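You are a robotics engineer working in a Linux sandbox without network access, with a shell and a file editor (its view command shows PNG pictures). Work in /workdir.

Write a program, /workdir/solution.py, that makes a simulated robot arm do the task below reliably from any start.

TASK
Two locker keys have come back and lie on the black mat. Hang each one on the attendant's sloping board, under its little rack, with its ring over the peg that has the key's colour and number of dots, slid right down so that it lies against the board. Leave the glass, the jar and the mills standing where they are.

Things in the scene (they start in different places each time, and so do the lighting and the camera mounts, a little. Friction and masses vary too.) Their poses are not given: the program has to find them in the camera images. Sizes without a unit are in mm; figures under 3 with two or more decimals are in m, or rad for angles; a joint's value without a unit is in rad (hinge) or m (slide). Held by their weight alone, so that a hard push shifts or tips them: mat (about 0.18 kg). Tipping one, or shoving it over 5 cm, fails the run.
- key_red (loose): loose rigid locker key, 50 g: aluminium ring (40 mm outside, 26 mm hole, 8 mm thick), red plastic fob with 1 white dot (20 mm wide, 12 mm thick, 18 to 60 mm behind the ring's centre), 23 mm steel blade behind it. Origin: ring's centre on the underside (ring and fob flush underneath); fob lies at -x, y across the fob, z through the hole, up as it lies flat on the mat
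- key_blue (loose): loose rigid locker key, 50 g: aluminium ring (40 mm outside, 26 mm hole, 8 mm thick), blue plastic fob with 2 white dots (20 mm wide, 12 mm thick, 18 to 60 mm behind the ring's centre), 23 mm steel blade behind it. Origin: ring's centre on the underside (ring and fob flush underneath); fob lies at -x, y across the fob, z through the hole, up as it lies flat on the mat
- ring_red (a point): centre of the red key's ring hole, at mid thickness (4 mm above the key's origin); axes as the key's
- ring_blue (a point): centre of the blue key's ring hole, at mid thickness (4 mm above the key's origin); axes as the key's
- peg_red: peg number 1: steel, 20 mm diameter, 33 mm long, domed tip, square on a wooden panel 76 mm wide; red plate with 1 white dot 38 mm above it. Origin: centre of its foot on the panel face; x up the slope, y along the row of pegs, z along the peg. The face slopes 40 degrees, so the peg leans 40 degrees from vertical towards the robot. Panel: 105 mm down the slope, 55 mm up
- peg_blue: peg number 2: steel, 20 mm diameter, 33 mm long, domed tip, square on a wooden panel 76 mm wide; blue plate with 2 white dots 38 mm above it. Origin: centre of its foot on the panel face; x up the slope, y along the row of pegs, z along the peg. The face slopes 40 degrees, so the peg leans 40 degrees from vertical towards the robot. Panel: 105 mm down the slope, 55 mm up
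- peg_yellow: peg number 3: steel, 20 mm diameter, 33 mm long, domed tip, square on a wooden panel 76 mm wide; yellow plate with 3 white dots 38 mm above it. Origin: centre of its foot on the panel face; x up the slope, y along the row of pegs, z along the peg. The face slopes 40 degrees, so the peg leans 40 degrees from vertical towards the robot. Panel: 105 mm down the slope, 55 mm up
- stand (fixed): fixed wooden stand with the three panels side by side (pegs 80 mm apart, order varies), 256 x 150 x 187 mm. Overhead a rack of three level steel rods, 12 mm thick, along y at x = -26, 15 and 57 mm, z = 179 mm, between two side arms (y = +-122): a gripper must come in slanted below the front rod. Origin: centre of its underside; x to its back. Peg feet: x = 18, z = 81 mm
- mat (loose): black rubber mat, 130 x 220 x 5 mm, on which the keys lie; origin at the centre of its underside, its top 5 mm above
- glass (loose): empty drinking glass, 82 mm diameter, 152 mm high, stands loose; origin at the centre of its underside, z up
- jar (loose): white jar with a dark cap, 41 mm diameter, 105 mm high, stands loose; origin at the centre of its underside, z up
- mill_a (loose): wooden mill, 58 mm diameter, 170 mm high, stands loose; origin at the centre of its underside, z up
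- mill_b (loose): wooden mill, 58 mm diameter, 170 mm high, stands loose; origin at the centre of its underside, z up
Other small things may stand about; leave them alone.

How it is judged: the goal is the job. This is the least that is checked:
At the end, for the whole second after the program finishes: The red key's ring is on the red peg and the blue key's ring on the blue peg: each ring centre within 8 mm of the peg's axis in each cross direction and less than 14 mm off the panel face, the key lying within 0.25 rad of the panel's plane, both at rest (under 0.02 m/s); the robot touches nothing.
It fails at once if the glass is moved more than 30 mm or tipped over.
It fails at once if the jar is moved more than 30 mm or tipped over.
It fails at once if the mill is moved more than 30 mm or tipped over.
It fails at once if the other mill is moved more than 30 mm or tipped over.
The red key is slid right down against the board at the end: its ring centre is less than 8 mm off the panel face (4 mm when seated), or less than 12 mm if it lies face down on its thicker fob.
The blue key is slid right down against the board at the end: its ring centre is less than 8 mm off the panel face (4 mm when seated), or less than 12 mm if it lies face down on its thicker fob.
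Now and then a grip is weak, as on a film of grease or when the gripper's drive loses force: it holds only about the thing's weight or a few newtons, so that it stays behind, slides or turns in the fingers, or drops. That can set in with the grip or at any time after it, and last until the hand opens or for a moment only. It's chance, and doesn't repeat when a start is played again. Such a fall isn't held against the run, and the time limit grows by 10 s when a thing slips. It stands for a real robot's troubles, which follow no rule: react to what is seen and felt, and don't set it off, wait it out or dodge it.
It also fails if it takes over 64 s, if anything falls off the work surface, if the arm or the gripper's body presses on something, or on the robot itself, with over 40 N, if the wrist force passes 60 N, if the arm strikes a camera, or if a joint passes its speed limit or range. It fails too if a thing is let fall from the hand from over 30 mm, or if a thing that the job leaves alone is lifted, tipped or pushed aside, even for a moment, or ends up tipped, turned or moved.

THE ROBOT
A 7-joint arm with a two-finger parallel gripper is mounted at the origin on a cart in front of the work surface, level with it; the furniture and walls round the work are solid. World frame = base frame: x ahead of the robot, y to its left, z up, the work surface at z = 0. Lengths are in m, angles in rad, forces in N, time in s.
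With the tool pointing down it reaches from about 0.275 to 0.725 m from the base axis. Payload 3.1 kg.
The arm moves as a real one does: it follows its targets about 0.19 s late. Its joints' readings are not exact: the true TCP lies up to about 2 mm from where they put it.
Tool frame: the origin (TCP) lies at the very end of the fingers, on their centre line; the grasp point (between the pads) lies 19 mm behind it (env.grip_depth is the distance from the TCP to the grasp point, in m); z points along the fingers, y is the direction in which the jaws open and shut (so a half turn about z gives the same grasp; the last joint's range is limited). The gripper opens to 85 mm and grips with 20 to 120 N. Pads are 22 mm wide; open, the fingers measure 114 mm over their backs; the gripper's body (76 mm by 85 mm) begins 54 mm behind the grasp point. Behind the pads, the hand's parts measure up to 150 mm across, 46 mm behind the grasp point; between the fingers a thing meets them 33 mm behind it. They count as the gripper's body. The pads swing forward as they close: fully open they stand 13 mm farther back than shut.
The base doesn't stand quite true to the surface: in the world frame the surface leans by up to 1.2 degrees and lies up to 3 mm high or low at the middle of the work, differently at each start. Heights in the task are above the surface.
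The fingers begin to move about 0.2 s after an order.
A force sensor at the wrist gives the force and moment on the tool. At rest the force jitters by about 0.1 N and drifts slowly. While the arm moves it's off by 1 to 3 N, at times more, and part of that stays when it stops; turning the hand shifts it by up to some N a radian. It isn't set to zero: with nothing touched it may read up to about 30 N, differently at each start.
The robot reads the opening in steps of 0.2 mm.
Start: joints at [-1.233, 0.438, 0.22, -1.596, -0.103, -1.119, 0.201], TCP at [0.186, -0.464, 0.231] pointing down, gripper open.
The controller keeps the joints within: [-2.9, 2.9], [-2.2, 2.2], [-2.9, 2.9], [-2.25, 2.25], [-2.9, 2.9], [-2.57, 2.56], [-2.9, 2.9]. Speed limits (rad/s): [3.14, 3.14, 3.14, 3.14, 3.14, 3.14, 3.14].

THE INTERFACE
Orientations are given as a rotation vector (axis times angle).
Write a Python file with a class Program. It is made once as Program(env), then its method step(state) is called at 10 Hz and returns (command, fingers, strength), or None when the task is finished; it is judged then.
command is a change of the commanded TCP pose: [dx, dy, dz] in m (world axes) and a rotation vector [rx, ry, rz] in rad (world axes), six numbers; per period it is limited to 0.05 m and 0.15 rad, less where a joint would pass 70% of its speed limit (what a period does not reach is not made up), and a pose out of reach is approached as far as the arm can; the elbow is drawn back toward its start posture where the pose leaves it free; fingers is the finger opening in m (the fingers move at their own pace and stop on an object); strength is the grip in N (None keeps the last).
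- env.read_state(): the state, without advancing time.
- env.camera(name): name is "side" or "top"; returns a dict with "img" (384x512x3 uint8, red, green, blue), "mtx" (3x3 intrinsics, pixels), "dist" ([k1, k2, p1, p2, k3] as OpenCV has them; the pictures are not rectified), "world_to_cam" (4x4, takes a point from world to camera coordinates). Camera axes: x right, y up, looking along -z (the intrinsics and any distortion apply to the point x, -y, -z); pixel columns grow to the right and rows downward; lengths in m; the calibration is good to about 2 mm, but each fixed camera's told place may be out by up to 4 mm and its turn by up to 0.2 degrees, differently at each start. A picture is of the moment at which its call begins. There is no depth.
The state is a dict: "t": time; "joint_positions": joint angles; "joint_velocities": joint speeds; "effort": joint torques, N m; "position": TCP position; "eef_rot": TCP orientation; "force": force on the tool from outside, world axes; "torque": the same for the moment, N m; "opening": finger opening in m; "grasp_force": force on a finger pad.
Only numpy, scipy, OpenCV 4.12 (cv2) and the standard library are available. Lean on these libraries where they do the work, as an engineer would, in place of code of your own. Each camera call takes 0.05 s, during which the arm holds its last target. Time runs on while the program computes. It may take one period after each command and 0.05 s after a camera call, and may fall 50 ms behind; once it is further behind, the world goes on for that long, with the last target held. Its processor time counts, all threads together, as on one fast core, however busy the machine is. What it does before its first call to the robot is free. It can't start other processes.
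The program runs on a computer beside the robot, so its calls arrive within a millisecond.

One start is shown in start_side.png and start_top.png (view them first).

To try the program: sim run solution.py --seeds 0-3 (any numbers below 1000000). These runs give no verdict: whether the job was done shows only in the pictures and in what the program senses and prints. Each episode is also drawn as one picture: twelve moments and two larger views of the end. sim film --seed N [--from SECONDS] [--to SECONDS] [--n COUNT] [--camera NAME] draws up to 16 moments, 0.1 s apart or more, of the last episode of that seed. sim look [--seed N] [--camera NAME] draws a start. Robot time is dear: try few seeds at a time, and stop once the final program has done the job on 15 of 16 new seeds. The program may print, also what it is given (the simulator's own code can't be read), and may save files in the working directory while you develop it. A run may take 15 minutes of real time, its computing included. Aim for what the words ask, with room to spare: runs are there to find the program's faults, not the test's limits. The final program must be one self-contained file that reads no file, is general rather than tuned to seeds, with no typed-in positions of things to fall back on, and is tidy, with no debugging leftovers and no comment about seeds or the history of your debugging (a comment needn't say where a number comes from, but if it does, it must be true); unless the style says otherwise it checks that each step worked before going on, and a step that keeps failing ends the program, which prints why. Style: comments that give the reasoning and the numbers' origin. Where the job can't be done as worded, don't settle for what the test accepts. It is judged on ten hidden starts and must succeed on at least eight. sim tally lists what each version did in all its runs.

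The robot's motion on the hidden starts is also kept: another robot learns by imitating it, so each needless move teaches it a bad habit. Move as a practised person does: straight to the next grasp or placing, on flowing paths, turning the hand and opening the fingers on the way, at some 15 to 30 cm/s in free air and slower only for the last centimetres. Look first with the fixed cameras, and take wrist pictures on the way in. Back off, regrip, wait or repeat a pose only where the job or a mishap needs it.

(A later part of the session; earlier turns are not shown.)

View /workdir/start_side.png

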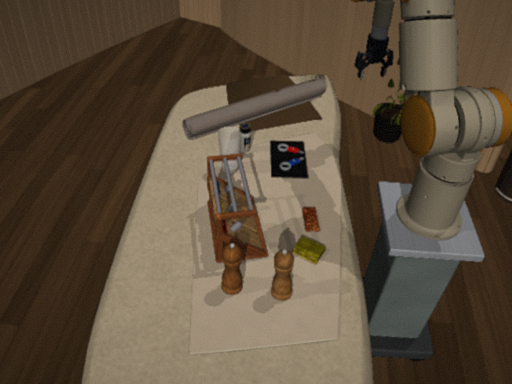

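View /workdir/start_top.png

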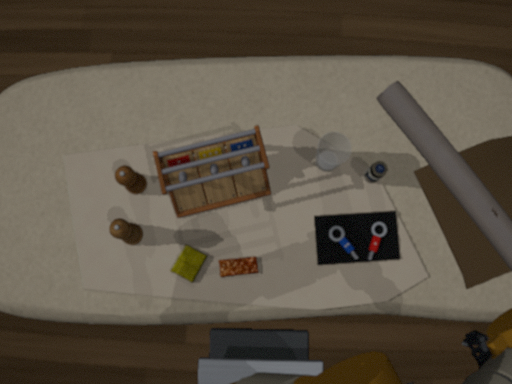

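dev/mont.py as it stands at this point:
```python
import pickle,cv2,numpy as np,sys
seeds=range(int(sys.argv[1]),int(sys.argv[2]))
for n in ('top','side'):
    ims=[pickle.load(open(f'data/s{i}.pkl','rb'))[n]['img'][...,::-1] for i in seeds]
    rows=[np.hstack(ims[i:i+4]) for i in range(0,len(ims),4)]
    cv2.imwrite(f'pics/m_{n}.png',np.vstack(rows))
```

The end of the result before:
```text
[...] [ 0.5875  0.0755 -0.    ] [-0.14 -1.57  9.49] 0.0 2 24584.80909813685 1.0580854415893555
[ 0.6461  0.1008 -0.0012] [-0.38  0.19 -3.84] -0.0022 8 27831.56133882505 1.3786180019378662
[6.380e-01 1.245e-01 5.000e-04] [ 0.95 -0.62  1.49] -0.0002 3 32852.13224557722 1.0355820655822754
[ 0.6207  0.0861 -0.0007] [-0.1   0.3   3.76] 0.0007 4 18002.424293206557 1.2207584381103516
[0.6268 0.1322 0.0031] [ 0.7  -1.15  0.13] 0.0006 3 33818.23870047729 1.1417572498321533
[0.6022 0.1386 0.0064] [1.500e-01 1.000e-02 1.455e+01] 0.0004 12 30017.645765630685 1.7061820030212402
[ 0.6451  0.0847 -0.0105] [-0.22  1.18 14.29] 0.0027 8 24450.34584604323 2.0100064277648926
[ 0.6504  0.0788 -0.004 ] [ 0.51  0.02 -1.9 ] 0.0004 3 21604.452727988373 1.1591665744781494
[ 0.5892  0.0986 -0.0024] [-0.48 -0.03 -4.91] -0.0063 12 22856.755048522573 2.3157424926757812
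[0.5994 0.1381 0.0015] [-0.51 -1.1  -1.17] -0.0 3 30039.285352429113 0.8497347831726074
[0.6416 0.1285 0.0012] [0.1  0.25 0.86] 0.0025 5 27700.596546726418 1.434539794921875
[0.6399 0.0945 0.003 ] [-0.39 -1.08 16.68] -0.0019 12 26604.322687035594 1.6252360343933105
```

```bash
cd /workdir; cat > dev/part1.py <<'E'
"""Hang the red and the blue locker key on their pegs.

Seeing: simple solid models of the stand and the keys are drawn into both
cameras' pictures and moved until drawing and pictures agree.  The cameras'
told places are too rough for a 26 mm hole on a 20 mm peg, so the ring is
measured again in the hand, just short of the peg, where ring and peg share the
same camera error.  Heights are settled by touch.

Moving: the job is one generator that yields once per control period.  It drags
a reference pose along straight legs; a moving average rounds them into a path.

Poses are 4x4 matrices.  Lengths are in m unless multiplied by MM.
"""
import collections
import itertools

import cv2
import numpy as np
from scipy.optimize import approx_fprime, least_squares
from scipy.spatial.transform import Rotation

MM = 1e-3
PERIOD = 0.1


# ---------------------------------------------------------------- geometry

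def pose(position=(0, 0, 0), rotvec=(0, 0, 0)):
    T = np.eye(4)
    T[:3, :3] = cv2.Rodrigues(np.array(rotvec, float))[0]
    T[:3, 3] = position
    return T


def shift(x, y, z):
    return pose((x, y, z))


def pitch(angle):
    """Turn about y; a positive angle lowers the +x end."""
    return pose(rotvec=(0, angle, 0))


def yaw(angle):
    return pose(rotvec=(0, 0, angle))


def heading(T):
    return np.arctan2(T[1, 0], T[0, 0])


def turn_between(A, B):
    return Rotation.from_matrix(B[:3, :3] @ A[:3, :3].T).as_rotvec()


def apply(T, points):
    return np.asarray(points) @ T[:3, :3].T + T[:3, 3]


inv = np.linalg.inv


# ------------------------------------------------------------------ models
# A model is a list of (material, corner points) of convex parts, in the order
# in which they cover each other for a camera above and to the left.  Sizes
# that the task does not give were measured in the camera pictures.

(BACKGROUND, RED, BLUE, YELLOW, WHITE, STEEL, BRIGHT_METAL,
 FRAME, FRAME_TOP, RAIL, PANEL) = range(11)
DOTS = {RED: 1, BLUE: 2, YELLOW: 3}
NAMES = {RED: "red", BLUE: "blue"}
SLOPE = np.radians(40)
PEG_SPACING = 80 * MM
PEG_LENGTH = 33 * MM
MAT_HEIGHT = 5 * MM
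FOB_CENTRE = np.array([-39, 0, 6]) * MM


def box(xs, ys, zs):
    return np.array(list(itertools.product(xs, ys, zs))) * MM


def circle(radius, z, count=16):
    a = np.linspace(0, 2 * np.pi, count, endpoint=False)
    return np.c_[radius * np.cos(a), radius * np.sin(a), np.full(count, z)] * MM


def placed(T, parts):
    return [(material, apply(T, points)) for material, points in parts]


def dots(colour, x, z, spacing):
    offsets = spacing * (np.arange(DOTS[colour]) - (DOTS[colour] - 1) / 2)
    return [(WHITE, circle(4, z, 8) + (x * MM, y * MM, 0)) for y in offsets]


def peg_frame(slot):
    """Foot of a peg in the stand's frame; slots run -1, 0, 1 from right to left."""
    return shift(18 * MM, slot * PEG_SPACING, 81 * MM) @ pitch(-SLOPE)


def peg_parts(from_height=0):
    rings = [circle(10, from_height, 12)]
    rings += [circle(10 * np.cos(a), 23 + 10 * np.sin(a), 12) for a in (0, 0.6, 1.2)]
    return [part for slot in (-1, 0, 1)
            for part in placed(peg_frame(slot), [(STEEL, np.vstack(rings))])]


def rack_parts():
    def arm(side):
        ys = (117 * side, 127 * side)
        return [(FRAME, box((52, 67), ys, (112, 172))),
                (FRAME, box((-37, 67), ys, (172, 185))),
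                (FRAME_TOP, box((-37, 67), ys, (185,)))]

    # Rods come in halves so that they can bend with the lens distortion.
    rods = [(BRIGHT_METAL, np.vstack([circle(5.6, y, 12)[:, [0, 2, 1]] for y in ends])
             + (x * MM, 0, 179 * MM))
            for x in (-26, 15, 57) for ends in ((-117, 0), (0, 117))]
    return arm(-1)[:1] + arm(1)[:1] + arm(-1)[1:] + rods + arm(1)[1:]


def stand_parts(order):
    parts = [(FRAME, box((-74.5, 74.5), (-128, 128), (0, 9)))]
    parts += placed(peg_frame(0), [(FRAME, box((-117, 54), (-127, 127), (-20, 3))),
                                   (RAIL, box((-117, 54), (-127, 127), (3,)))])
    for slot, colour in zip((-1, 0, 1), order):
        parts += placed(peg_frame(slot), [(PANEL, box((-105, 55), (-38, 38), (0,))),
                                          (colour, box((27, 50), (-27, 27), (1,))),
                                          *dots(colour, 38, 1, 15)])
    return parts + peg_parts() + rack_parts()


def key_parts(colour, face_down=False):
    """Face down, the frame still has z up and its origin at the level the key lies on."""
    low = 4 if face_down else 0
    rim = np.stack([circle(r, z) for r in (13, 20.3) for z in (low, low + 8)], axis=1)
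    return [(STEEL, box((-83, -60), (-5, 5), (low + 3, low + 5))),
            *[(BRIGHT_METAL, np.vstack(pair)) for pair in zip(rim, np.roll(rim, 1, axis=0))],
            (colour, box((-59, -20), (-10, 10), (0, 11))),
            *([] if face_down else dots(colour, -39, 12, 8.5))]


def hand_boxes(opening):
    """Fingers, knuckles, and body with wrist, as (low, high) corners in the tool frame."""
    half = opening / MM / 2
    return np.array([[(-11, half, -60), (11, half + 14.5, 0)],
                     [(-11, -half - 14.5, -60), (11, -half, 0)],
                     [(-19, -75, -110), (19, 75, -52)],
                     [(-38, -43, -300), (38, 43, -73)]]) * MM


def hand_parts(opening):
    return [(STEEL, box(*(corners.T / MM))) for corners in hand_boxes(opening)]


# ------------------------------------------------------------------ seeing

FINE = 5            # drawing resolution, samples per pixel
LENS_BLUR = {"top": 0.88, "side": 0.66}     # pixels, measured on the models' edges
SHADE_WEIGHT = 0.3  # shadows change brightness but hardly hue, so brightness counts less
GREY_NOISE = 4.0    # grey levels beyond which a misfit counts as an outlier
# Neighbouring pixels err together, so a picture tells less than its pixel count
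# suggests; what is known beforehand is weighted up to match.
PRIOR_WEIGHT = 5.0
POSE_STEPS = np.array([MM, MM, MM, 0.02, 0.02, 0.02])   # each about 0.4 pixel


class View:
    """One picture with its calibration."""

    def __init__(self, name, shot):
        self.name = name
        self.image = shot["img"].astype(np.float32)
        self.background = np.ones_like(self.image)
        self.matrix, self.distortion = shot["mtx"], shot["dist"]
        self.to_camera = np.diag([1.0, -1, -1, 1]) @ shot["world_to_cam"]
        self.hidden = []    # world parts that may stand in front of what is sought

    def project(self, points):
        points = apply(self.to_camera, points).reshape(-1, 3)
        zero = np.zeros(3)
        return cv2.projectPoints(points, zero, zero, self.matrix, self.distortion)[0][:, 0]

    def on_plane(self, pixels, plane):
        """Where the pixels' rays meet the x-y plane of the pose `plane`."""
        rays = cv2.undistortPoints(np.array(pixels, float).reshape(-1, 1, 2),
                                   self.matrix, self.distortion)[:, 0]
        rays = np.c_[rays, np.ones(len(rays))] @ self.to_camera[:3, :3]
        eye, normal = inv(self.to_camera)[:3, 3], plane[:3, 2]
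        return eye + rays * ((plane[:3, 3] - eye) @ normal / (rays @ normal))[:, None]

    def silhouette(self, parts, grow=0):
        mask = np.zeros(self.image.shape[:2], np.uint8)
        for _, points in parts:
            outline = cv2.convexHull(np.round(self.project(points)).astype(np.int32))
            cv2.fillConvexPoly(mask, outline, 1)
        return cv2.dilate(mask, np.ones((2 * grow + 1,) * 2))

    def blobs(self, colour):
        """Pixels of each red or blue patch big enough to be a fob or a plate."""
        _, labels, stats, _ = cv2.connectedComponentsWithStats(cv2.morphologyEx(
            has_colour(self.image, colour).astype(np.uint8), cv2.MORPH_CLOSE, np.ones((3, 3))))
        return [np.argwhere(labels == i)[:, ::-1] for i in range(1, len(stats))
                if 25 <= stats[i, cv2.CC_STAT_AREA] <= 400]


def has_colour(rgb, colour):
    """Tests on channel ratios, which hold in light and in shade."""
    r, g, b = np.moveaxis(rgb, -1, 0)
    if colour == RED:
        return (r > 1.8 * g + 8) & (r > 1.8 * b + 8) & (g < 1.35 * b + 8)
    if colour == BLUE:
        return (b > 1.5 * r + 6) & (b > 1.2 * g)
    return (g > 0.72 * r) & (g > 1.7 * b)


class Patch:
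    """The pixels of one view on and around a model, to compare with drawings of it."""

    def __init__(self, view, parts, poses, margin, soften=0.0):
        self.view = view
        self.points = np.vstack([points for _, points in parts])
        self.cuts = np.cumsum([len(points) for _, points in parts])[:-1]
        self.labels = [material for material, _ in parts]
        self.materials = [BACKGROUND] + sorted(set(self.labels))
        self.blur = np.hypot(LENS_BLUR[view.name], soften)
        mask = view.silhouette([part for T in poses for part in placed(T, parts)], margin)
        mask &= 1 - view.silhouette(view.hidden, 1)
        x, y, width, height = cv2.boundingRect(mask)
        self.corner, self.size = np.array([x, y]), (max(width, 1), max(height, 1))
        window = np.s_[y:y + self.size[1], x:x + self.size[0]]
        self.mask = mask[window] > 0
        self.seen, self.behind = (
            (cv2.GaussianBlur(image[window], (0, 0), soften) if soften else image[window])[self.mask]
            for image in (view.image, view.background))

    def cover(self, T):
        """The share of each pixel that each material covers with the model at T."""
        fine = (self.view.project(apply(T, self.points)) - self.corner + 0.5) * FINE - 0.5
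        drawing = np.zeros((self.size[1] * FINE, self.size[0] * FINE), np.uint8)
        outlines = np.split(np.round(fine * 16).astype(np.int32), self.cuts)
        for label, outline in zip(self.labels, outlines):
            cv2.fillConvexPoly(drawing, cv2.convexHull(outline), label, cv2.LINE_8, 4)
        layers = np.dstack([cv2.resize((drawing == m).view(np.uint8) * np.uint8(255), self.size,
                                       interpolation=cv2.INTER_AREA) for m in self.materials])
        layers = cv2.GaussianBlur(layers.astype(np.float32) / 255, (0, 0), self.blur)
        return layers.reshape(*self.mask.shape, -1)[self.mask]

    def compare(self, cover):
        """Misfit of each pixel, with the materials' colours (unknown light) fitted too."""
        design = np.repeat(cover[None], 3, axis=0)
        design[:, :, 0] *= self.behind.T
        across = design.transpose(0, 2, 1)
        colours = np.linalg.solve(across @ design + 1e-3 * np.eye(cover.shape[1]),
                                  across @ self.seen.T[:, :, None])
        drawn = (design @ colours)[:, :, 0].T
        misfit = self.seen - drawn
        hue = drawn / (np.linalg.norm(drawn, axis=1, keepdims=True) + 1e-6)
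        misfit -= (1 - SHADE_WEIGHT) * hue * (misfit * hue).sum(axis=1, keepdims=True)
        return misfit.ravel() / GREY_NOISE, dict(zip(self.materials, colours[:, :, 0].T))

    def misfit(self, T):
        return self.compare(self.cover(T))[0]


def cost(misfit):
    return np.sum(np.sqrt(1 + misfit ** 2) - 1)


def minimise(misfit, start, spread, steps, rounds):
    """Robust least squares, with the unknowns expected within `spread` of zero."""
    free = np.flatnonzero(spread)

    def unpack(x):
        values = np.array(start, float)
        values[free] += x * steps[free]
        return values

    def residual(x):
        values = unpack(x)
        return np.r_[misfit(values), PRIOR_WEIGHT * values[free] / spread[free]]

    def loss(z):
        # Soft L1 on the pixels, as reweighted least squares; plain squares on the priors.
        root = np.sqrt(1 + z)
        rho = np.array([2 * (root - 1), 1 / root, np.zeros_like(z)])
        rho[0, -len(free):], rho[1, -len(free):] = z[-len(free):], 1
        return rho

    return unpack(least_squares(residual, np.full(len(free), 0.0), loss=loss, x_scale=5.0,
                                jac=lambda x: approx_fprime(x, residual, 1.0),
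                                max_nfev=rounds, ftol=2e-3).x)


def find_stand(top, side):
    """Stand pose, plate colours from right to left, and each camera's correction."""
    guesses = []
    plates = shift(0, 0, 105 * MM)      # plate centres: 47 mm back and 105 mm up in the stand
    for red, blue in itertools.product(top.blobs(RED), top.blobs(BLUE)):
        red, blue = top.on_plane([red.mean(axis=0), blue.mean(axis=0)], plates)
        for order in itertools.permutations(DOTS):
            slot = {colour: i - 1 for i, colour in enumerate(order)}
            row = (blue - red) / (PEG_SPACING * (slot[BLUE] - slot[RED]))
            if abs(np.linalg.norm(row) - 1) > 0.15 or row[1] < 0:
                continue
            T = yaw(np.arctan2(-row[0], row[1]))
            middle = (47 * MM, PEG_SPACING * (slot[RED] + slot[BLUE]) / 2, 105 * MM)
            T[:3, 3] = (red + blue) / 2 - apply(T, middle)
            patch = Patch(top, stand_parts(order), [T], 3)
            misfit, colours = patch.compare(patch.cover(T))
            if all(has_colour(colours[colour], colour) for colour in order):
                guesses.append((cost(misfit) / len(misfit), T, order))
    if not guesses:
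        raise Failure("the stand's three plates are not in the top picture")
    _, guess, order = min(guesses, key=lambda g: g[0])

    # Both cameras measure x, and disagree by their mounting errors.  The seventh
    # unknown shares that disagreement out between them.
    def split(x):
        return shift(x[6], 0, 0), shift(-x[6], 0, 0)

    x = np.zeros(7)
    spread = np.array([0.02, 0.02, 0.01, 0.012, 0.012, 0.1, 0.005])
    for soften, rounds, unknowns in ((1.5, 4, [1, 1, 1, 0, 0, 1, 1]), (0, 4, 1)):
        patches = [Patch(view, stand_parts(order), [S @ guess @ pose(x[:3], x[3:6])], 4, soften)
                   for view, S in zip((top, side), split(x))]
        x = minimise(lambda x: np.concatenate([patch.misfit(S @ guess @ pose(x[:3], x[3:6]))
                                               for patch, S in zip(patches, split(x))]),
                     x, spread * unknowns, np.r_[POSE_STEPS * [1, 1, 1, 0.4, 0.4, 0.4], MM], rounds)
    return guess @ pose(x[:3], x[3:6]), order, dict(zip(("top", "side"), split(x)))


Sighting = collections.namedtuple("Sighting", "pose face_down match")


def judge_key(views, colour, T, face_down):
    """The share of the misfit around T that a key explains; 0 if the fob's colour is wrong."""
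    with_key = without_key = 0.0
    right_colour = False
    for view in views:
        patch = Patch(view, key_parts(colour, face_down), [T], 3)
        cover = patch.cover(T)
        misfit, colours = patch.compare(cover)
        right_colour |= bool(has_colour(colours[colour], colour))
        with_key += cost(misfit)
        without_key += cost(patch.compare(np.ones_like(cover[:, :1]))[0])
    return Sighting(T, face_down, right_colour * (1 - with_key / (without_key + 1e-6)))


def fit_key(views, colour, guesses, spread, face_down=False):
    """Refine the best of `guesses`; `spread` is the doubt in the key's axes, about its fob."""
    parts = key_parts(colour, face_down)
    guess = guesses[0]
    if len(guesses) > 1:
        patches = [Patch(view, parts, guesses, 3, 1.0) for view in views]
        guess = min(guesses, key=lambda T: sum(cost(patch.misfit(T)) for patch in patches))

    def moved(x):
        return guess @ pose(FOB_CENTRE + x[:3], x[3:]) @ pose(-FOB_CENTRE)

    x = np.zeros(6)
    for soften, margin, rounds in ((1.5, 6, 4), (0, 3, 4)):
        patches = [Patch(view, parts, [moved(x)], margin, soften) for view in views]
        x = minimise(lambda x: np.concatenate([patch.misfit(moved(x)) for patch in patches]),
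                     x, np.array(spread), POSE_STEPS, rounds)
    return judge_key(views, colour, moved(x), face_down)


def fob_guesses(top, pixels, support):
    """The two ways a key could lie on the plane `support` with its fob at `pixels`."""
    points = apply(inv(support), top.on_plane(pixels, support @ shift(0, 0, 9 * MM)))
    centre = points.mean(axis=0)
    along = np.linalg.svd(points - centre, full_matrices=False)[2][0]
    return [support @ shift(*centre[:2], 0) @ yaw(np.arctan2(way * along[1], way * along[0]))
            @ shift(-FOB_CENTRE[0], 0, 0) for way in (1, -1)]


def find_key_on_mat(top, side, colour, stand):
    sightings = []
    for pixels in top.blobs(colour):
        # Plates and other coloured things are told from a fob by what is round them.
        x, y, width, height = cv2.boundingRect(pixels.astype(np.int32))
        grey = top.image.mean(axis=2)
        around = grey[max(y - 6, 0):y + height + 6, max(x - 6, 0):x + width + 6]
        if np.percentile(around, 35) < 0.4 * np.percentile(grey, 70):
            guesses = fob_guesses(top, pixels, stand @ shift(0, 0, MAT_HEIGHT))
            sightings.append(fit_key((top, side), colour, guesses, (0.02, 0.02, 0.01, 0, 0, 0.3)))
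    return max(sightings, key=lambda s: s.match, default=None)


class Failure(Exception):
    """The job cannot be finished; the text says why."""
E
cat > dev/t5.py <<'E'
import sys,time,pickle; sys.path.insert(0,'dev')
from part1 import *
cv2.setNumThreads(1)
for i in range(20):
    d=pickle.load(open(f'data/s{i}.pkl','rb')); res=[]
    for sfx in ('','2'):
        t=time.process_time()
        top,side=[View(n,d[n+sfx]) for n in ('top','side')]
        S,order,fix=find_stand(top,side); t1=time.process_time()-t
        for v in (top,side): v.to_camera=v.to_camera@fix[v.name]
        K=[find_key_on_mat(top,side,c,S) for c in (RED,BLUE)]
        res.append(np.r_[apply(S@peg_frame(1),(0,0,.025)),K[0].pose[:3,3],K[1].pose[:3,3]])
    print(i,order,(S[:3,3]*1e3).round(1),np.degrees(Rotation.from_matrix(S[:3,:3]).as_euler('xyz')).round(1),'%.1f'%(fix['top'][0,3]*1e3),[('%.2f z%.1f'%(k.match,apply(inv(S),k.pose[:3,3])[2]*1e3)) for k in K],'rep %.2f'%(abs(res[0]-res[1]).max()*1e3),'t %.2f %.2f'%(t1,time.process_time()-t-t1))
E
OMP_NUM_THREADS=1 python3 dev/t5.py
```

```text
0 (3, 1, 2) [626.6  81.6  -3.7] [ 0.6  0.1 -5.4] 3.0 ['0.79 z4.1', '0.69 z4.5'] rep 0.45 t 0.36 0.13
1 (2, 3, 1) [613.6 140.8   4.5] [ 0.4  0.8 18.6] -0.9 ['0.87 z9.3', '0.44 z10.0'] rep 0.18 t 0.38 0.11
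Traceback (most recent call last):
  File "/workdir/dev/t5.py", line 9, in <module>
    S,order,fix=find_stand(top,side); t1=time.process_time()-t
                ~~~~~~~~~~^^^^^^^^^^
  File "/workdir/dev/part1.py", line 315, in find_stand
    raise Failure("the stand's three plates are not in the top picture")
part1.Failure: the stand's three plates are not in the top picture
```

```bash
cd /workdir; cat > dev/t6.py <<'E'
import sys,time,pickle; sys.path.insert(0,'dev')
src=open('dev/part1.py').read().replace("            if all(has_colour(colours","            print('   ',order,T[:2,3].round(2),'%.2f'%(cost(misfit)/len(misfit)),[colours[c].round().tolist() for c in (RED,BLUE,YELLOW,PANEL)],[bool(has_colour(colours[c],c)) for c in DOTS])\n            if all(has_colour(colours").replace("    if not guesses:","    return\n    if not guesses:")
exec(src)
for i in range(20):
    d=pickle.load(open(f'data/s{i}.pkl','rb')); print(i)
    top,side=[View(n,d[n]) for n in ('top','side')]
    print('  blobs',[[len(b) for b in top.blobs(c)] for c in (RED,BLUE)])
    find_stand(top,side)
E
OMP_NUM_THREADS=1 python3 dev/t6.py
```

```text
0
  blobs [[154, 149], [149, 47, 166]]
    (1, 2, 3) [0.64 0.16] 1.25 [[67.0, 6.0, 4.0], [10.0, 29.0, 61.0], [128.0, 116.0, 101.0], [95.0, 78.0, 61.0]] [True, True, False]
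    (3, 1, 2) [0.63 0.08] 0.46 [[69.0, 8.0, 6.0], [13.0, 32.0, 64.0], [103.0, 77.0, 7.0], [85.0, 66.0, 47.0]] [True, True, True]
1
  blobs [[127, 164], [142, 45, 153]]
    (2, 3, 1) [0.62 0.14] 0.40 [[57.0, 14.0, 11.0], [16.0, 30.0, 55.0], [95.0, 73.0, 14.0], [93.0, 73.0, 46.0]] [True, True, True]
2
  blobs [[160, 145], [118, 44, 155]]
    (2, 1, 3) [0.6  0.08] 0.55 [[74.0, 10.0, 7.0], [14.0, 29.0, 58.0], [78.0, 55.0, 3.0], [93.0, 74.0, 48.0]] [True, True, False]
    (3, 2, 1) [0.6 0. ] 1.19 [[74.0, 10.0, 7.0], [15.0, 30.0, 59.0], [94.0, 88.0, 79.0], [95.0, 79.0, 57.0]] [True, True, False]
3
  blobs [[176, 147], [163, 46, 157]]
    (1, 2, 3) [0.58 0.08] 0.50 [[76.0, 10.0, 6.0], [14.0, 33.0, 69.0], [98.0, 72.0, 6.0], [87.0, 70.0, 50.0]] [True, True, True]
    (3, 1, 2) [ 0.6 -0. ] 1.38 [[74.0, 8.0, 4.0], [11.0, 31.0, 67.0], [138.0, 129.0, 119.0], [98.0, 83.0, 65.0]] [True, True, False]
    (2, 3, 1) [ 0.52 -0.26] 2.49 [[48.0, -14.0, -13.0], [20.0, 25.0, 31.0], [131.0, 124.0, 110.0], [78.0, 75.0, 73.0]] [True, False, False]
4
  blobs [[158, 161], [155, 45, 172]]
    (2, 3, 1) [0.64 0.1 ] 0.40 [[82.0, 16.0, 12.0], [20.0, 39.0, 70.0], [98.0, 76.0, 13.0], [97.0, 77.0, 52.0]] [True, True, True]
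    (2, 3, 1) [ 0.52 -0.26] 2.60 [[85.0, -54.0, -57.0], [19.0, 24.0, 27.0], [101.0, 105.0, 107.0], [65.0, 65.0, 65.0]] [False, False, False]
5
  blobs [[133, 142], [136, 39, 164]]
    (1, 2, 3) [0.64 0.2 ] 1.61 [[75.0, 10.0, 2.0], [15.0, 35.0, 73.0], [122.0, 120.0, 111.0], [95.0, 81.0, 62.0]] [True, True, False]
    (3, 1, 2) [0.64 0.12] 0.75 [[76.0, 11.0, 6.0], [15.0, 37.0, 77.0], [102.0, 81.0, 4.0], [89.0, 72.0, 50.0]] [True, True, True]
    (2, 3, 1) [ 0.53 -0.32] 1.65 [[91.0, -1.0, -0.0], [27.0, 30.0, 34.0], [106.0, 108.0, 107.0], [103.0, 104.0, 99.0]] [True, False, False]
6
  blobs [[91, 116], [71, 137]]
    (2, 1, 3) [0.62 0.09] 0.29 [[66.0, 30.0, 26.0], [35.0, 40.0, 58.0], [92.0, 74.0, 26.0], [92.0, 74.0, 55.0]] [True, False, True]
    (3, 2, 1) [0.63 0.01] 1.08 [[65.0, 28.0, 24.0], [33.0, 38.0, 55.0], [116.0, 116.0, 119.0], [96.0, 83.0, 69.0]] [True, False, False]
    (2, 1, 3) [ 0.38 -0.17] 1.50 [[46.0, 15.0, 14.0], [12.0, 23.0, 47.0], [85.0, 86.0, 84.0], [89.0, 88.0, 90.0]] [True, True, False]
    (3, 2, 1) [ 0.4  -0.25] 1.45 [[44.0, 14.0, 13.0], [10.0, 21.0, 45.0], [102.0, 104.0, 102.0], [88.0, 87.0, 89.0]] [True, True, False]
7
  blobs [[176, 160], [172, 46, 173]]
    (1, 2, 3) [0.63 0.13] 0.47 [[70.0, 6.0, 3.0], [8.0, 27.0, 60.0], [75.0, 57.0, -1.0], [72.0, 56.0, 36.0]] [True, True, True]
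    (3, 1, 2) [0.63 0.05] 1.36 [[67.0, 3.0, -0.0], [5.0, 24.0, 57.0], [124.0, 124.0, 116.0], [84.0, 71.0, 55.0]] [True, True, False]
    (2, 1, 3) [ 0.41 -0.14] 1.94 [[35.0, 0.0, 0.0], [-3.0, 9.0, 33.0], [92.0, 94.0, 86.0], [90.0, 89.0, 84.0]] [True, True, False]
    (3, 2, 1) [ 0.4  -0.22] 1.98 [[34.0, -0.0, -0.0], [-4.0, 8.0, 32.0], [107.0, 109.0, 99.0], [91.0, 91.0, 85.0]] [True, True, False]
8
  blobs [[159, 142], [130, 30, 157]]
    (2, 1, 3) [0.6  0.14] 0.55 [[87.0, 12.0, 8.0], [13.0, 31.0, 61.0], [107.0, 87.0, 8.0], [95.0, 72.0, 47.0]] [True, True, True]
    (3, 2, 1) [0.62 0.06] 1.58 [[86.0, 11.0, 6.0], [12.0, 29.0, 58.0], [124.0, 129.0, 123.0], [102.0, 85.0, 64.0]] [True, True, False]
9
  blobs [[122, 147], [107, 43, 160]]
    (2, 1, 3) [0.63 0.16] 1.62 [[75.0, 15.0, 8.0], [21.0, 32.0, 58.0], [133.0, 135.0, 127.0], [92.0, 77.0, 60.0]] [True, True, False]
    (3, 2, 1) [0.65 0.09] 0.51 [[78.0, 19.0, 12.0], [25.0, 37.0, 62.0], [102.0, 79.0, 14.0], [81.0, 61.0, 40.0]] [True, True, True]
    (1, 3, 2) [ 0.55 -0.24] 2.31 [[76.0, 20.0, 19.0], [65.0, 68.0, 65.0], [113.0, 115.0, 106.0], [69.0, 70.0, 68.0]] [True, False, False]
10
  blobs [[127, 125], [127, 42, 125]]
    (2, 1, 3) [0.65 0.08] 0.45 [[87.0, 28.0, 22.0], [30.0, 49.0, 84.0], [130.0, 101.0, 27.0], [99.0, 78.0, 55.0]] [True, True, True]
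    (3, 2, 1) [ 0.65 -0.  ] 1.24 [[85.0, 26.0, 20.0], [28.0, 47.0, 82.0], [148.0, 138.0, 124.0], [107.0, 90.0, 69.0]] [True, True, False]
    (1, 2, 3) [ 0.38 -0.15] 1.96 [[47.0, 13.0, 12.0], [17.0, 30.0, 51.0], [131.0, 123.0, 108.0], [113.0, 104.0, 95.0]] [True, True, False]
    (3, 1, 2) [ 0.38 -0.23] 1.95 [[48.0, 13.0, 13.0], [17.0, 30.0, 52.0], [115.0, 109.0, 96.0], [104.0, 96.0, 87.0]] [True, True, False]
11
  blobs [[165, 149], [125, 42, 170]]
    (1, 3, 2) [0.58 0.1 ] 0.35 [[70.0, 13.0, 10.0], [20.0, 33.0, 60.0], [95.0, 73.0, 11.0], [84.0, 64.0, 43.0]] [True, True, True]
    (2, 1, 3) [ 0.41 -0.15] 2.03 [[33.0, -1.0, -1.0], [-3.0, 13.0, 42.0], [105.0, 99.0, 87.0], [98.0, 91.0, 84.0]] [True, True, False]
    (3, 2, 1) [ 0.41 -0.23] 2.00 [[34.0, -1.0, -0.0], [-3.0, 13.0, 42.0], [89.0, 84.0, 74.0], [101.0, 94.0, 86.0]] [True, True, False]
12
  blobs [[162, 148], [146, 42, 157]]
    (2, 3, 1) [0.6  0.14] 0.40 [[74.0, 7.0, 4.0], [7.0, 25.0, 53.0], [101.0, 77.0, 4.0], [75.0, 59.0, 40.0]] [True, True, True]
    (2, 3, 1) [ 0.52 -0.24] 2.42 [[114.0, 45.0, 45.0], [28.0, 33.0, 39.0], [92.0, 98.0, 89.0], [58.0, 58.0, 56.0]] [True, False, False]
13
  blobs [[128, 138], [102, 139]]
    (2, 1, 3) [0.65 0.21] 1.14 [[80.0, 29.0, 23.0], [31.0, 41.0, 68.0], [126.0, 115.0, 99.0], [95.0, 81.0, 61.0]] [True, True, False]
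    (3, 2, 1) [0.65 0.13] 0.37 [[82.0, 30.0, 24.0], [33.0, 43.0, 69.0], [99.0, 80.0, 23.0], [90.0, 74.0, 51.0]] [True, True, True]
    (1, 3, 2) [ 0.43 -0.21] 1.72 [[94.0, 45.0, 41.0], [33.0, 44.0, 65.0], [8.0, 10.0, 9.0], [98.0, 92.0, 85.0]] [True, True, False]
14
  blobs [[122, 160], [121, 41, 169]]
    (2, 1, 3) [0.64 0.1 ] 0.55 [[96.0, 21.0, 13.0], [30.0, 49.0, 86.0], [130.0, 101.0, 16.0], [110.0, 90.0, 63.0]] [True, True, True]
    (3, 2, 1) [0.66 0.02] 1.41 [[94.0, 19.0, 10.0], [27.0, 47.0, 83.0], [146.0, 134.0, 118.0], [116.0, 97.0, 74.0]] [True, True, False]
    (2, 3, 1) [ 0.55 -0.3 ] 2.47 [[103.0, 8.0, 11.0], [21.0, 30.0, 40.0], [122.0, 119.0, 106.0], [96.0, 89.0, 80.0]] [True, True, False]
15
  blobs [[100, 131], [149]]
16
  blobs [[140, 154], [134, 44, 168]]
    (2, 3, 1) [0.62 0.09] 0.42 [[61.0, 11.0, 6.0], [15.0, 30.0, 60.0], [95.0, 74.0, 7.0], [84.0, 68.0, 44.0]] [True, True, True]
17
  blobs [[109, 138], [27, 114]]
    (1, 3, 2) [0.64 0.07] 0.55 [[67.0, 28.0, 19.0], [49.0, 46.0, 50.0], [91.0, 70.0, 22.0], [84.0, 67.0, 46.0]] [True, False, True]
18
  blobs [[145, 147], [140, 43, 155]]
    (1, 3, 2) [0.61 0.12] 0.46 [[75.0, 11.0, 6.0], [15.0, 33.0, 66.0], [125.0, 96.0, 9.0], [85.0, 70.0, 47.0]] [True, True, True]
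    (1, 3, 2) [ 0.53 -0.22] 2.28 [[76.0, 27.0, 27.0], [60.0, 61.0, 61.0], [104.0, 99.0, 88.0], [71.0, 67.0, 62.0]] [True, False, False]
19
  blobs [[134, 145], [150, 46, 155]]
    (2, 3, 1) [0.61 0.14] 0.32 [[75.0, 26.0, 21.0], [22.0, 39.0, 71.0], [103.0, 81.0, 16.0], [84.0, 66.0, 47.0]] [True, True, True]
    (2, 1, 3) [ 0.39 -0.16] 1.99 [[39.0, 4.0, 4.0], [-3.0, 10.0, 32.0], [102.0, 97.0, 86.0], [104.0, 97.0, 88.0]] [True, True, False]
    (3, 2, 1) [ 0.4  -0.24] 2.05 [[39.0, 4.0, 5.0], [-2.0, 11.0, 33.0], [125.0, 118.0, 104.0], [93.0, 86.0, 79.0]] [True, True, False]
```

```bash
cd /workdir; cat > dev/t7.py <<'E'
import sys,time,pickle; sys.path.insert(0,'dev')
from part1 import *
rows=[]
for i in (0,6,11,15,17,13):
    d=pickle.load(open(f'data/s{i}.pkl','rb')); im=d['top']['img'].astype(np.float32)
    w=np.percentile(im.reshape(-1,3),75,axis=0); print(w)
    n=cv2.GaussianBlur(im/w,(0,0),.7)[110:290,110:440]; r,g,b=cv2.split(n)
    red=(r-g)-1.5*abs(g-b); blue=np.minimum(b-r,2*(b-g)); wood=r-b
    rows.append(np.hstack([n[...,::-1]*200]+[cv2.applyColorMap((x*600).clip(0,255).astype('uint8'),cv2.COLORMAP_TURBO) for x in (red,blue,wood)]))
cv2.imwrite('pics/z1.png',cv2.resize(np.vstack(rows).clip(0,255).astype('uint8'),None,fx=1.5,fy=1.5))
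E
python3 dev/t7.py
```

View /workdir/pics/z1.png

```text
[124. 117. 103.]
[109. 108. 106.]
[122. 114. 101.]
[123. 123. 119.]
[115. 107.  90.]
[125. 119. 106.]
```

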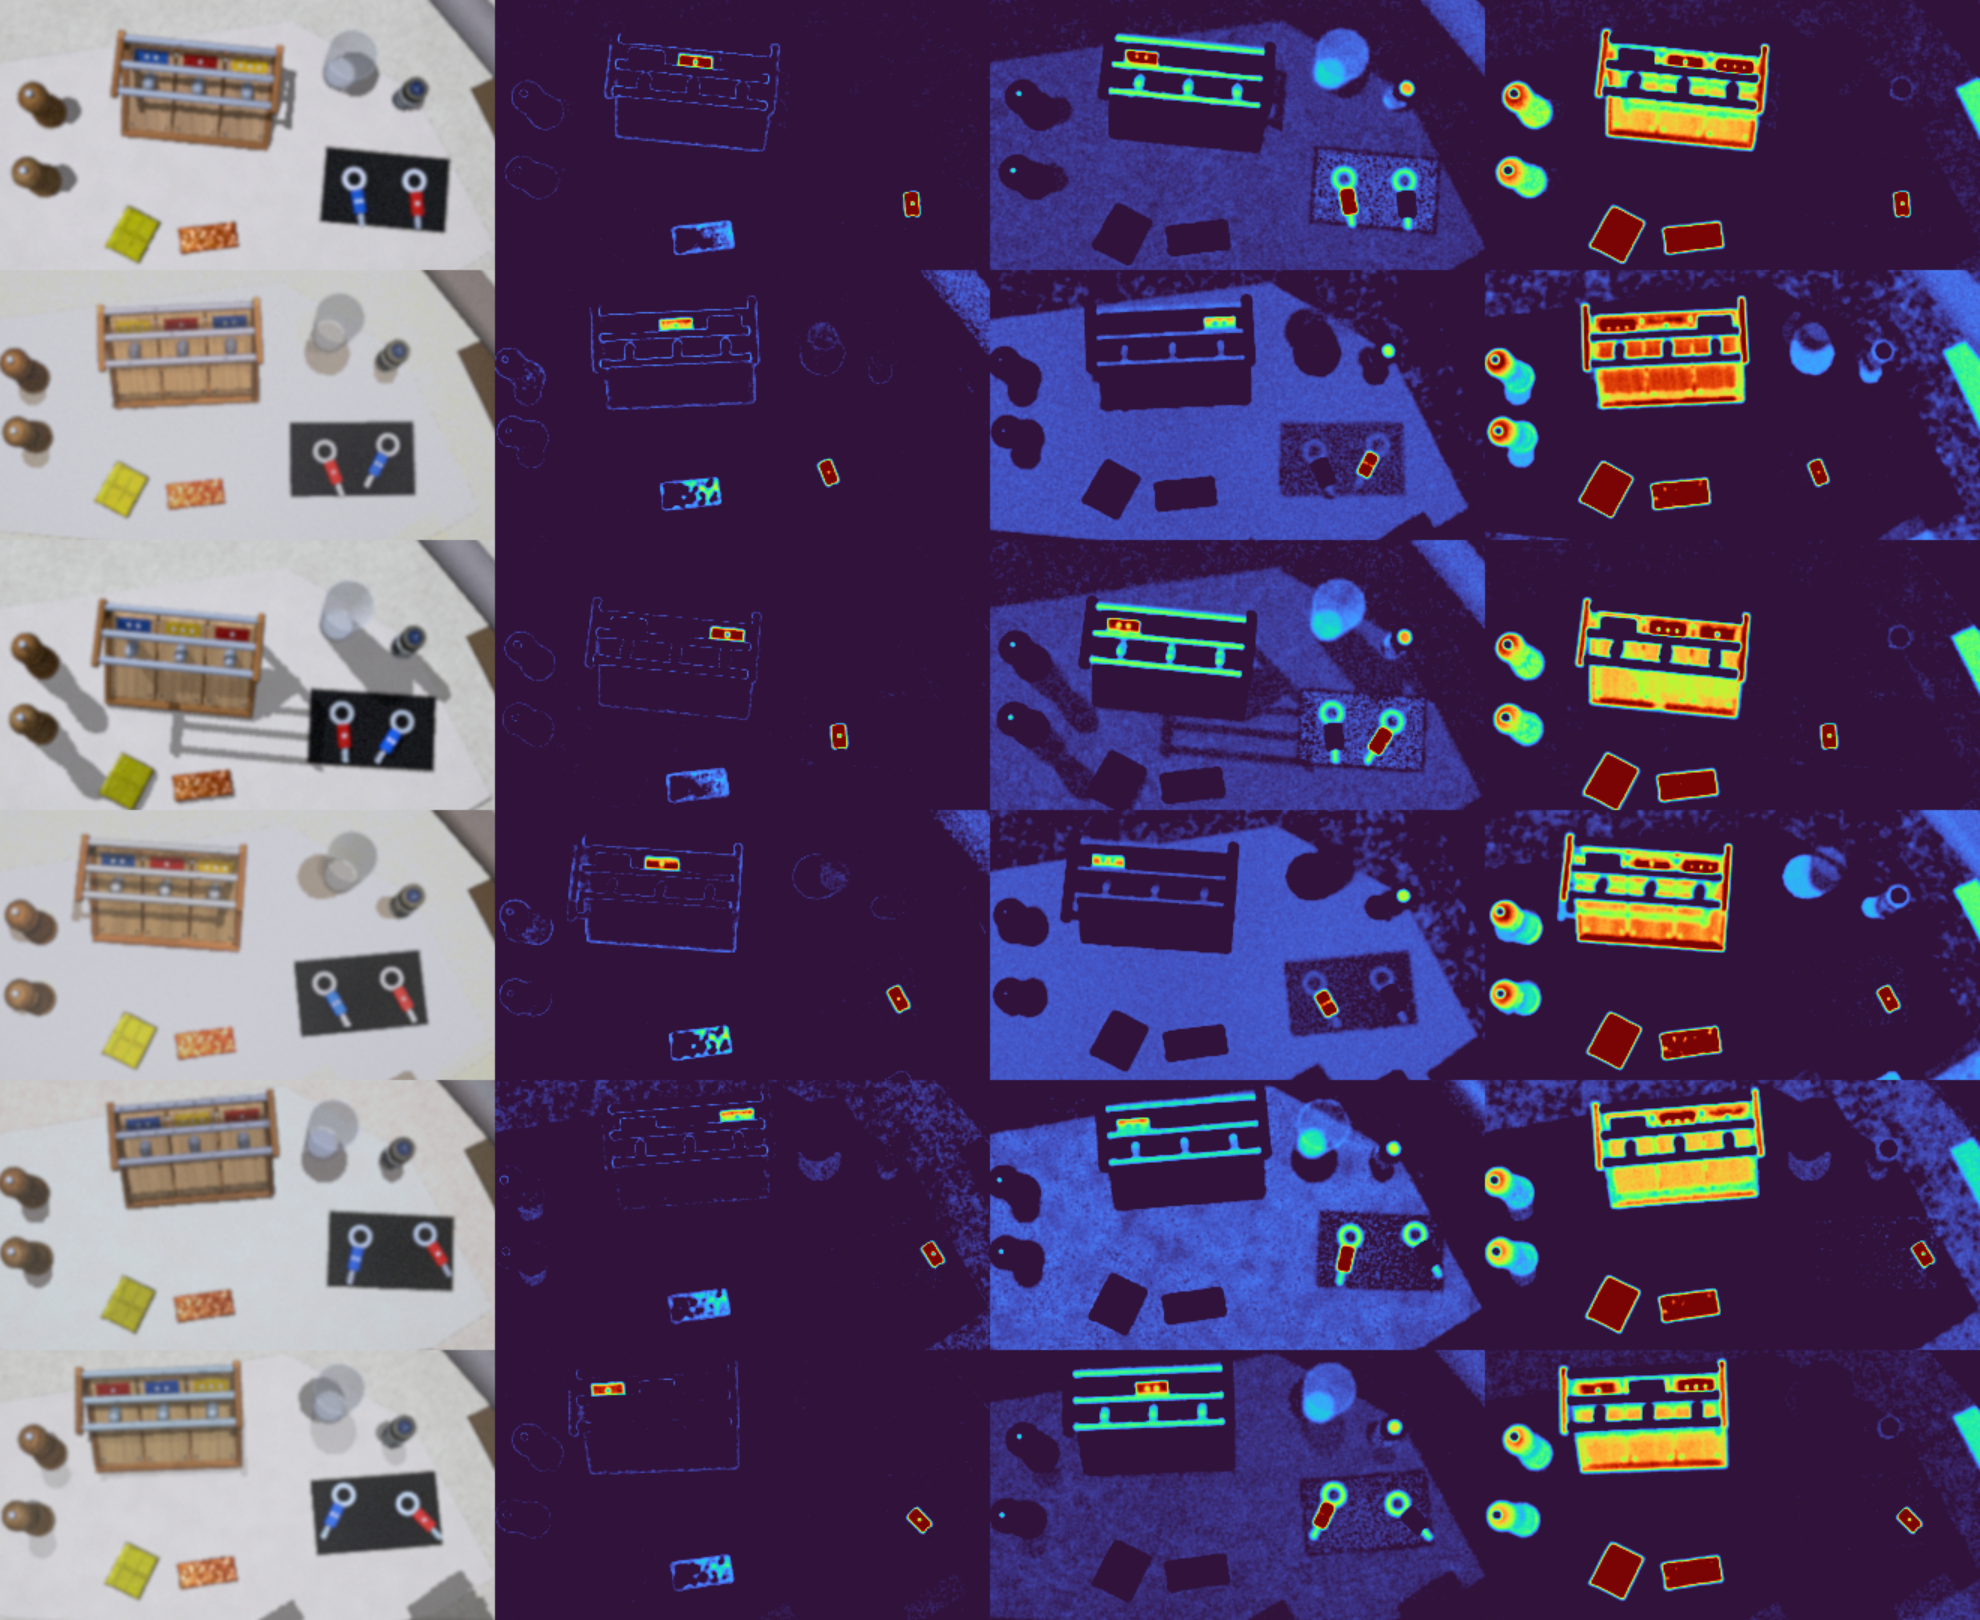

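```bash
cd /workdir; python3 - <<'E'
s=open('dev/part1.py').read()
a=s.index('def has_colour'); b=s.index('class Patch')
s=s[:a]+'''def tint(rgb, colour):
    """How red, blue or yellow a colour is, much the same in light and in shade."""
    r, g, b = np.moveaxis(np.maximum(rgb, 0), -1, 0)
    if colour == RED:
        return (r - g - 1.5 * abs(g - b)) / (r + g + 20)
    if colour == BLUE:
        return (b - r) / (b + r + 20)
    return (g - b) / (g + b + 20)


'''+s[b:]
s=s.replace('''        """Pixels of each red or blue patch big enough to be a fob or a plate."""
        _, labels, stats, _ = cv2.connectedComponentsWithStats(cv2.morphologyEx(
            has_colour(self.image, colour).astype(np.uint8), cv2.MORPH_CLOSE, np.ones((3, 3))))
''','''        """Pixels of each red or blue patch of about a fob's size (130 pixels from above)."""
        mask = (tint(cv2.blur(self.image, (3, 3)), colour) > FOB_TINT).astype(np.uint8)
        _, labels, stats, _ = cv2.connectedComponentsWithStats(
            cv2.morphologyEx(mask, cv2.MORPH_CLOSE, np.ones((3, 3))))
''').replace("if 25 <= stats","if 40 <= stats")
s=s.replace("bool(has_colour(colours[colour], colour))","bool(tint(colours[colour], colour) > FOB_TINT)")
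s=s.replace("POSE_STEPS =","FOB_TINT = 0.2      # fobs measure over 0.35 even in glare, wood and metal under 0.1\nPOSE_STEPS =",1)
a=s.index('def find_stand'); b=s.index('    # Both cameras measure x')
s=s[:a]+'''def match_stand(top):
    """Rough stand pose: slide a drawing of its wood over the top picture, at many headings."""
    balanced = top.image / np.percentile(top.image[::4, ::4], 75, axis=(0, 1))
    wood = np.clip(balanced[..., 0] - balanced[..., 2], 0, 0.3).astype(np.float32)
    parts = stand_parts(tuple(DOTS))
    wooden = [part for part in parts if part[0] in (FRAME, RAIL)]
    metal = [part for part in parts if part[0] in (STEEL, BRIGHT_METAL)]
    halfway_up = shift(0, 0, 0.09)
    place = top.on_plane(top.matrix[:2, 2], halfway_up)[0]
    # Drawn first in the middle of the picture; then where it was found, for the right parallax.
    angle = 0.0
    for turns in (np.arange(-0.8, 0.81, 0.1), np.arange(-0.075, 0.08, 0.025)):
        matches = []
        for turn in angle + turns:
            T = shift(*place[:2], 0) @ yaw(turn)
            drawing = top.silhouette(placed(T, wooden)) & (1 - top.silhouette(placed(T, metal)))
            x, y, width, height = cv2.boundingRect(cv2.dilate(drawing, np.ones((11, 11))))
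            template = drawing[y:y + height, x:x + width].astype(np.float32)
            scores = cv2.matchTemplate(wood, cv2.GaussianBlur(template, (0, 0), 1.5),
                                       cv2.TM_CCOEFF_NORMED)
            _, score, _, corner = cv2.minMaxLoc(scores)
            matches.append((score, turn, np.subtract(corner, (x, y))))
        score, angle, offset = max(matches, key=lambda match: match[0])
        place = top.on_plane(top.project(place[None]) + offset, halfway_up)[0]
    if score < 0.5:
        raise Failure("the stand is not in the top picture")
    return shift(*place[:2], 0) @ yaw(angle)


def find_stand(top, side):
    """Stand pose, plate colours from right to left, and each camera's correction."""
    guess = match_stand(top)
    patch = Patch(top, stand_parts(tuple(DOTS)), [guess], 3)
    colours = patch.compare(patch.cover(guess))[1]
    plates = [colours[material] for material in DOTS]
    order = max(itertools.permutations(DOTS), key=lambda order: sum(map(tint, plates, order)))

'''+s[b:]
open('dev/part1.py','w').write(s)
E
sed -i 's/^    if score < 0.5:/    if score < 0.5 or print("%.2f"%score,end=" "):/' dev/part1.py; OMP_NUM_THREADS=1 python3 dev/t5.py; sed -i 's/ or print("%.2f"%score,end=" "):/:/' dev/part1.py
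```

```text
0.90 0.90 0 (3, 1, 2) [626.6  81.6  -3.7] [ 0.6  0.1 -5.4] 3.0 ['0.79 z4.2', '0.69 z4.6'] rep 0.34 t 0.43 0.11
0.91 0.91 1 (2, 3, 1) [613.5 140.8   4.4] [ 0.4  0.8 18.6] -0.9 ['0.87 z9.1', '0.44 z9.0'] rep 0.32 t 0.44 0.12
0.88 0.88 2 (2, 1, 3) [604.6  84.7  -7. ] [ 0.7 -0.4 -3.3] -0.4 ['0.82 z2.7', '0.85 z1.7'] rep 0.06 t 0.39 0.11
0.88 0.88 3 (1, 2, 3) [5.867e+02 7.550e+01 2.000e-01] [-0.1 -1.3  9.4] 0.0 ['0.82 z7.2', '0.80 z6.8'] rep 0.27 t 0.40 0.11
0.91 0.91 4 (2, 3, 1) [ 6.450e+02  1.013e+02 -4.000e-01] [-0.1  0.6 -3.7] -2.3 ['0.89 z8.2', '0.74 z8.0'] rep 0.21 t 0.43 0.11
0.90 0.90 5 (3, 1, 2) [6.371e+02 1.238e+02 5.000e-01] [ 0.8 -0.3  1.5] -0.3 ['0.73 z7.2', '0.80 z8.3'] rep 0.25 t 0.40 0.11
0.91 0.91 6 (2, 1, 3) [ 6.198e+02  8.660e+01 -1.000e-01] [0.2 0.6 3.9] 0.5 ['0.71 z5.1', '0.80 z5.1'] rep 0.14 t 0.39 0.11
0.87 0.87 7 (1, 2, 3) [625.8 131.9   3. ] [ 0.7 -0.8  0.2] 0.5 ['0.83 z8.2', '0.76 z8.0'] rep 0.09 t 0.42 0.20
0.91 0.91 8 (2, 1, 3) [602.  138.    6.3] [ 0.   0.1 14.5] 0.2 ['0.80 z10.0', '0.59 z10.8'] rep 0.29 t 0.35 0.11
0.93 0.93 9 (3, 2, 1) [645.   85.2  -9.6] [ 0.1  1.2 14.3] 2.5 ['0.69 z4.5', '0.88 z5.2'] rep 0.13 t 0.42 0.10
0.90 0.90 10 (2, 1, 3) [649.1  78.7  -3.2] [ 0.5  0.4 -1.9] 0.4 ['0.76 z7.5', '0.74 z8.1'] rep 0.15 t 0.39 0.10
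0.90 0.90 11 (1, 3, 2) [588.1  98.8  -1.9] [-0.3  0.2 -4.8] -6.0 ['0.85 z4.7', '0.86 z4.6'] rep 0.09 t 0.42 0.10
0.87 0.87 12 (2, 3, 1) [598.4 138.5   1.6] [-0.3 -0.8 -1. ] -0.1 ['0.66 z8.6', '0.81 z9.6'] rep 0.36 t 0.41 0.16
0.89 0.89 13 (3, 2, 1) [640.9 128.6   1.5] [0.3 0.5 1. ] 2.4 ['0.55 z9.1', '0.85 z7.2'] rep 0.49 t 0.42 0.11
0.93 0.93 14 (2, 1, 3) [639.   94.5   3.2] [-0.4 -0.8 16.6] -2.0 ['0.88 z7.9', '0.78 z8.1'] rep 0.17 t 0.45 0.11
0.90 0.90 15 (3, 1, 2) [627.1 128.1  -1.1] [ 0.9 -0.2 -4.6] 1.4 ['0.64 z6.1', '0.83 z7.0'] rep 0.19 t 0.40 0.10
0.91 0.91 16 (2, 3, 1) [620.3  92.1   3. ] [-0.3  0.1  3.3] -1.6 ['0.84 z7.0', '0.66 z8.0'] rep 0.07 t 0.40 0.11
0.88 0.88 17 (1, 3, 2) [636.1  73.1   9.2] [ 0.6 -0.5  3.8] -0.8 ['0.58 z7.6', '0.76 z7.6'] rep 0.15 t 0.41 0.10
0.88 0.88 18 (1, 3, 2) [609.2 121.    3.2] [ 0.4 -1.2 -3.5] 0.5 ['0.32 z5.5', '0.87 z8.5'] rep 3.42 t 0.42 0.11
0.88 0.88 19 (2, 3, 1) [613.2 139.    4. ] [ 0.7 -1.1 -4.1] -1.6 ['0.75 z8.7', '0.74 z8.9'] rep 0.05 t 0.42 0.11
```

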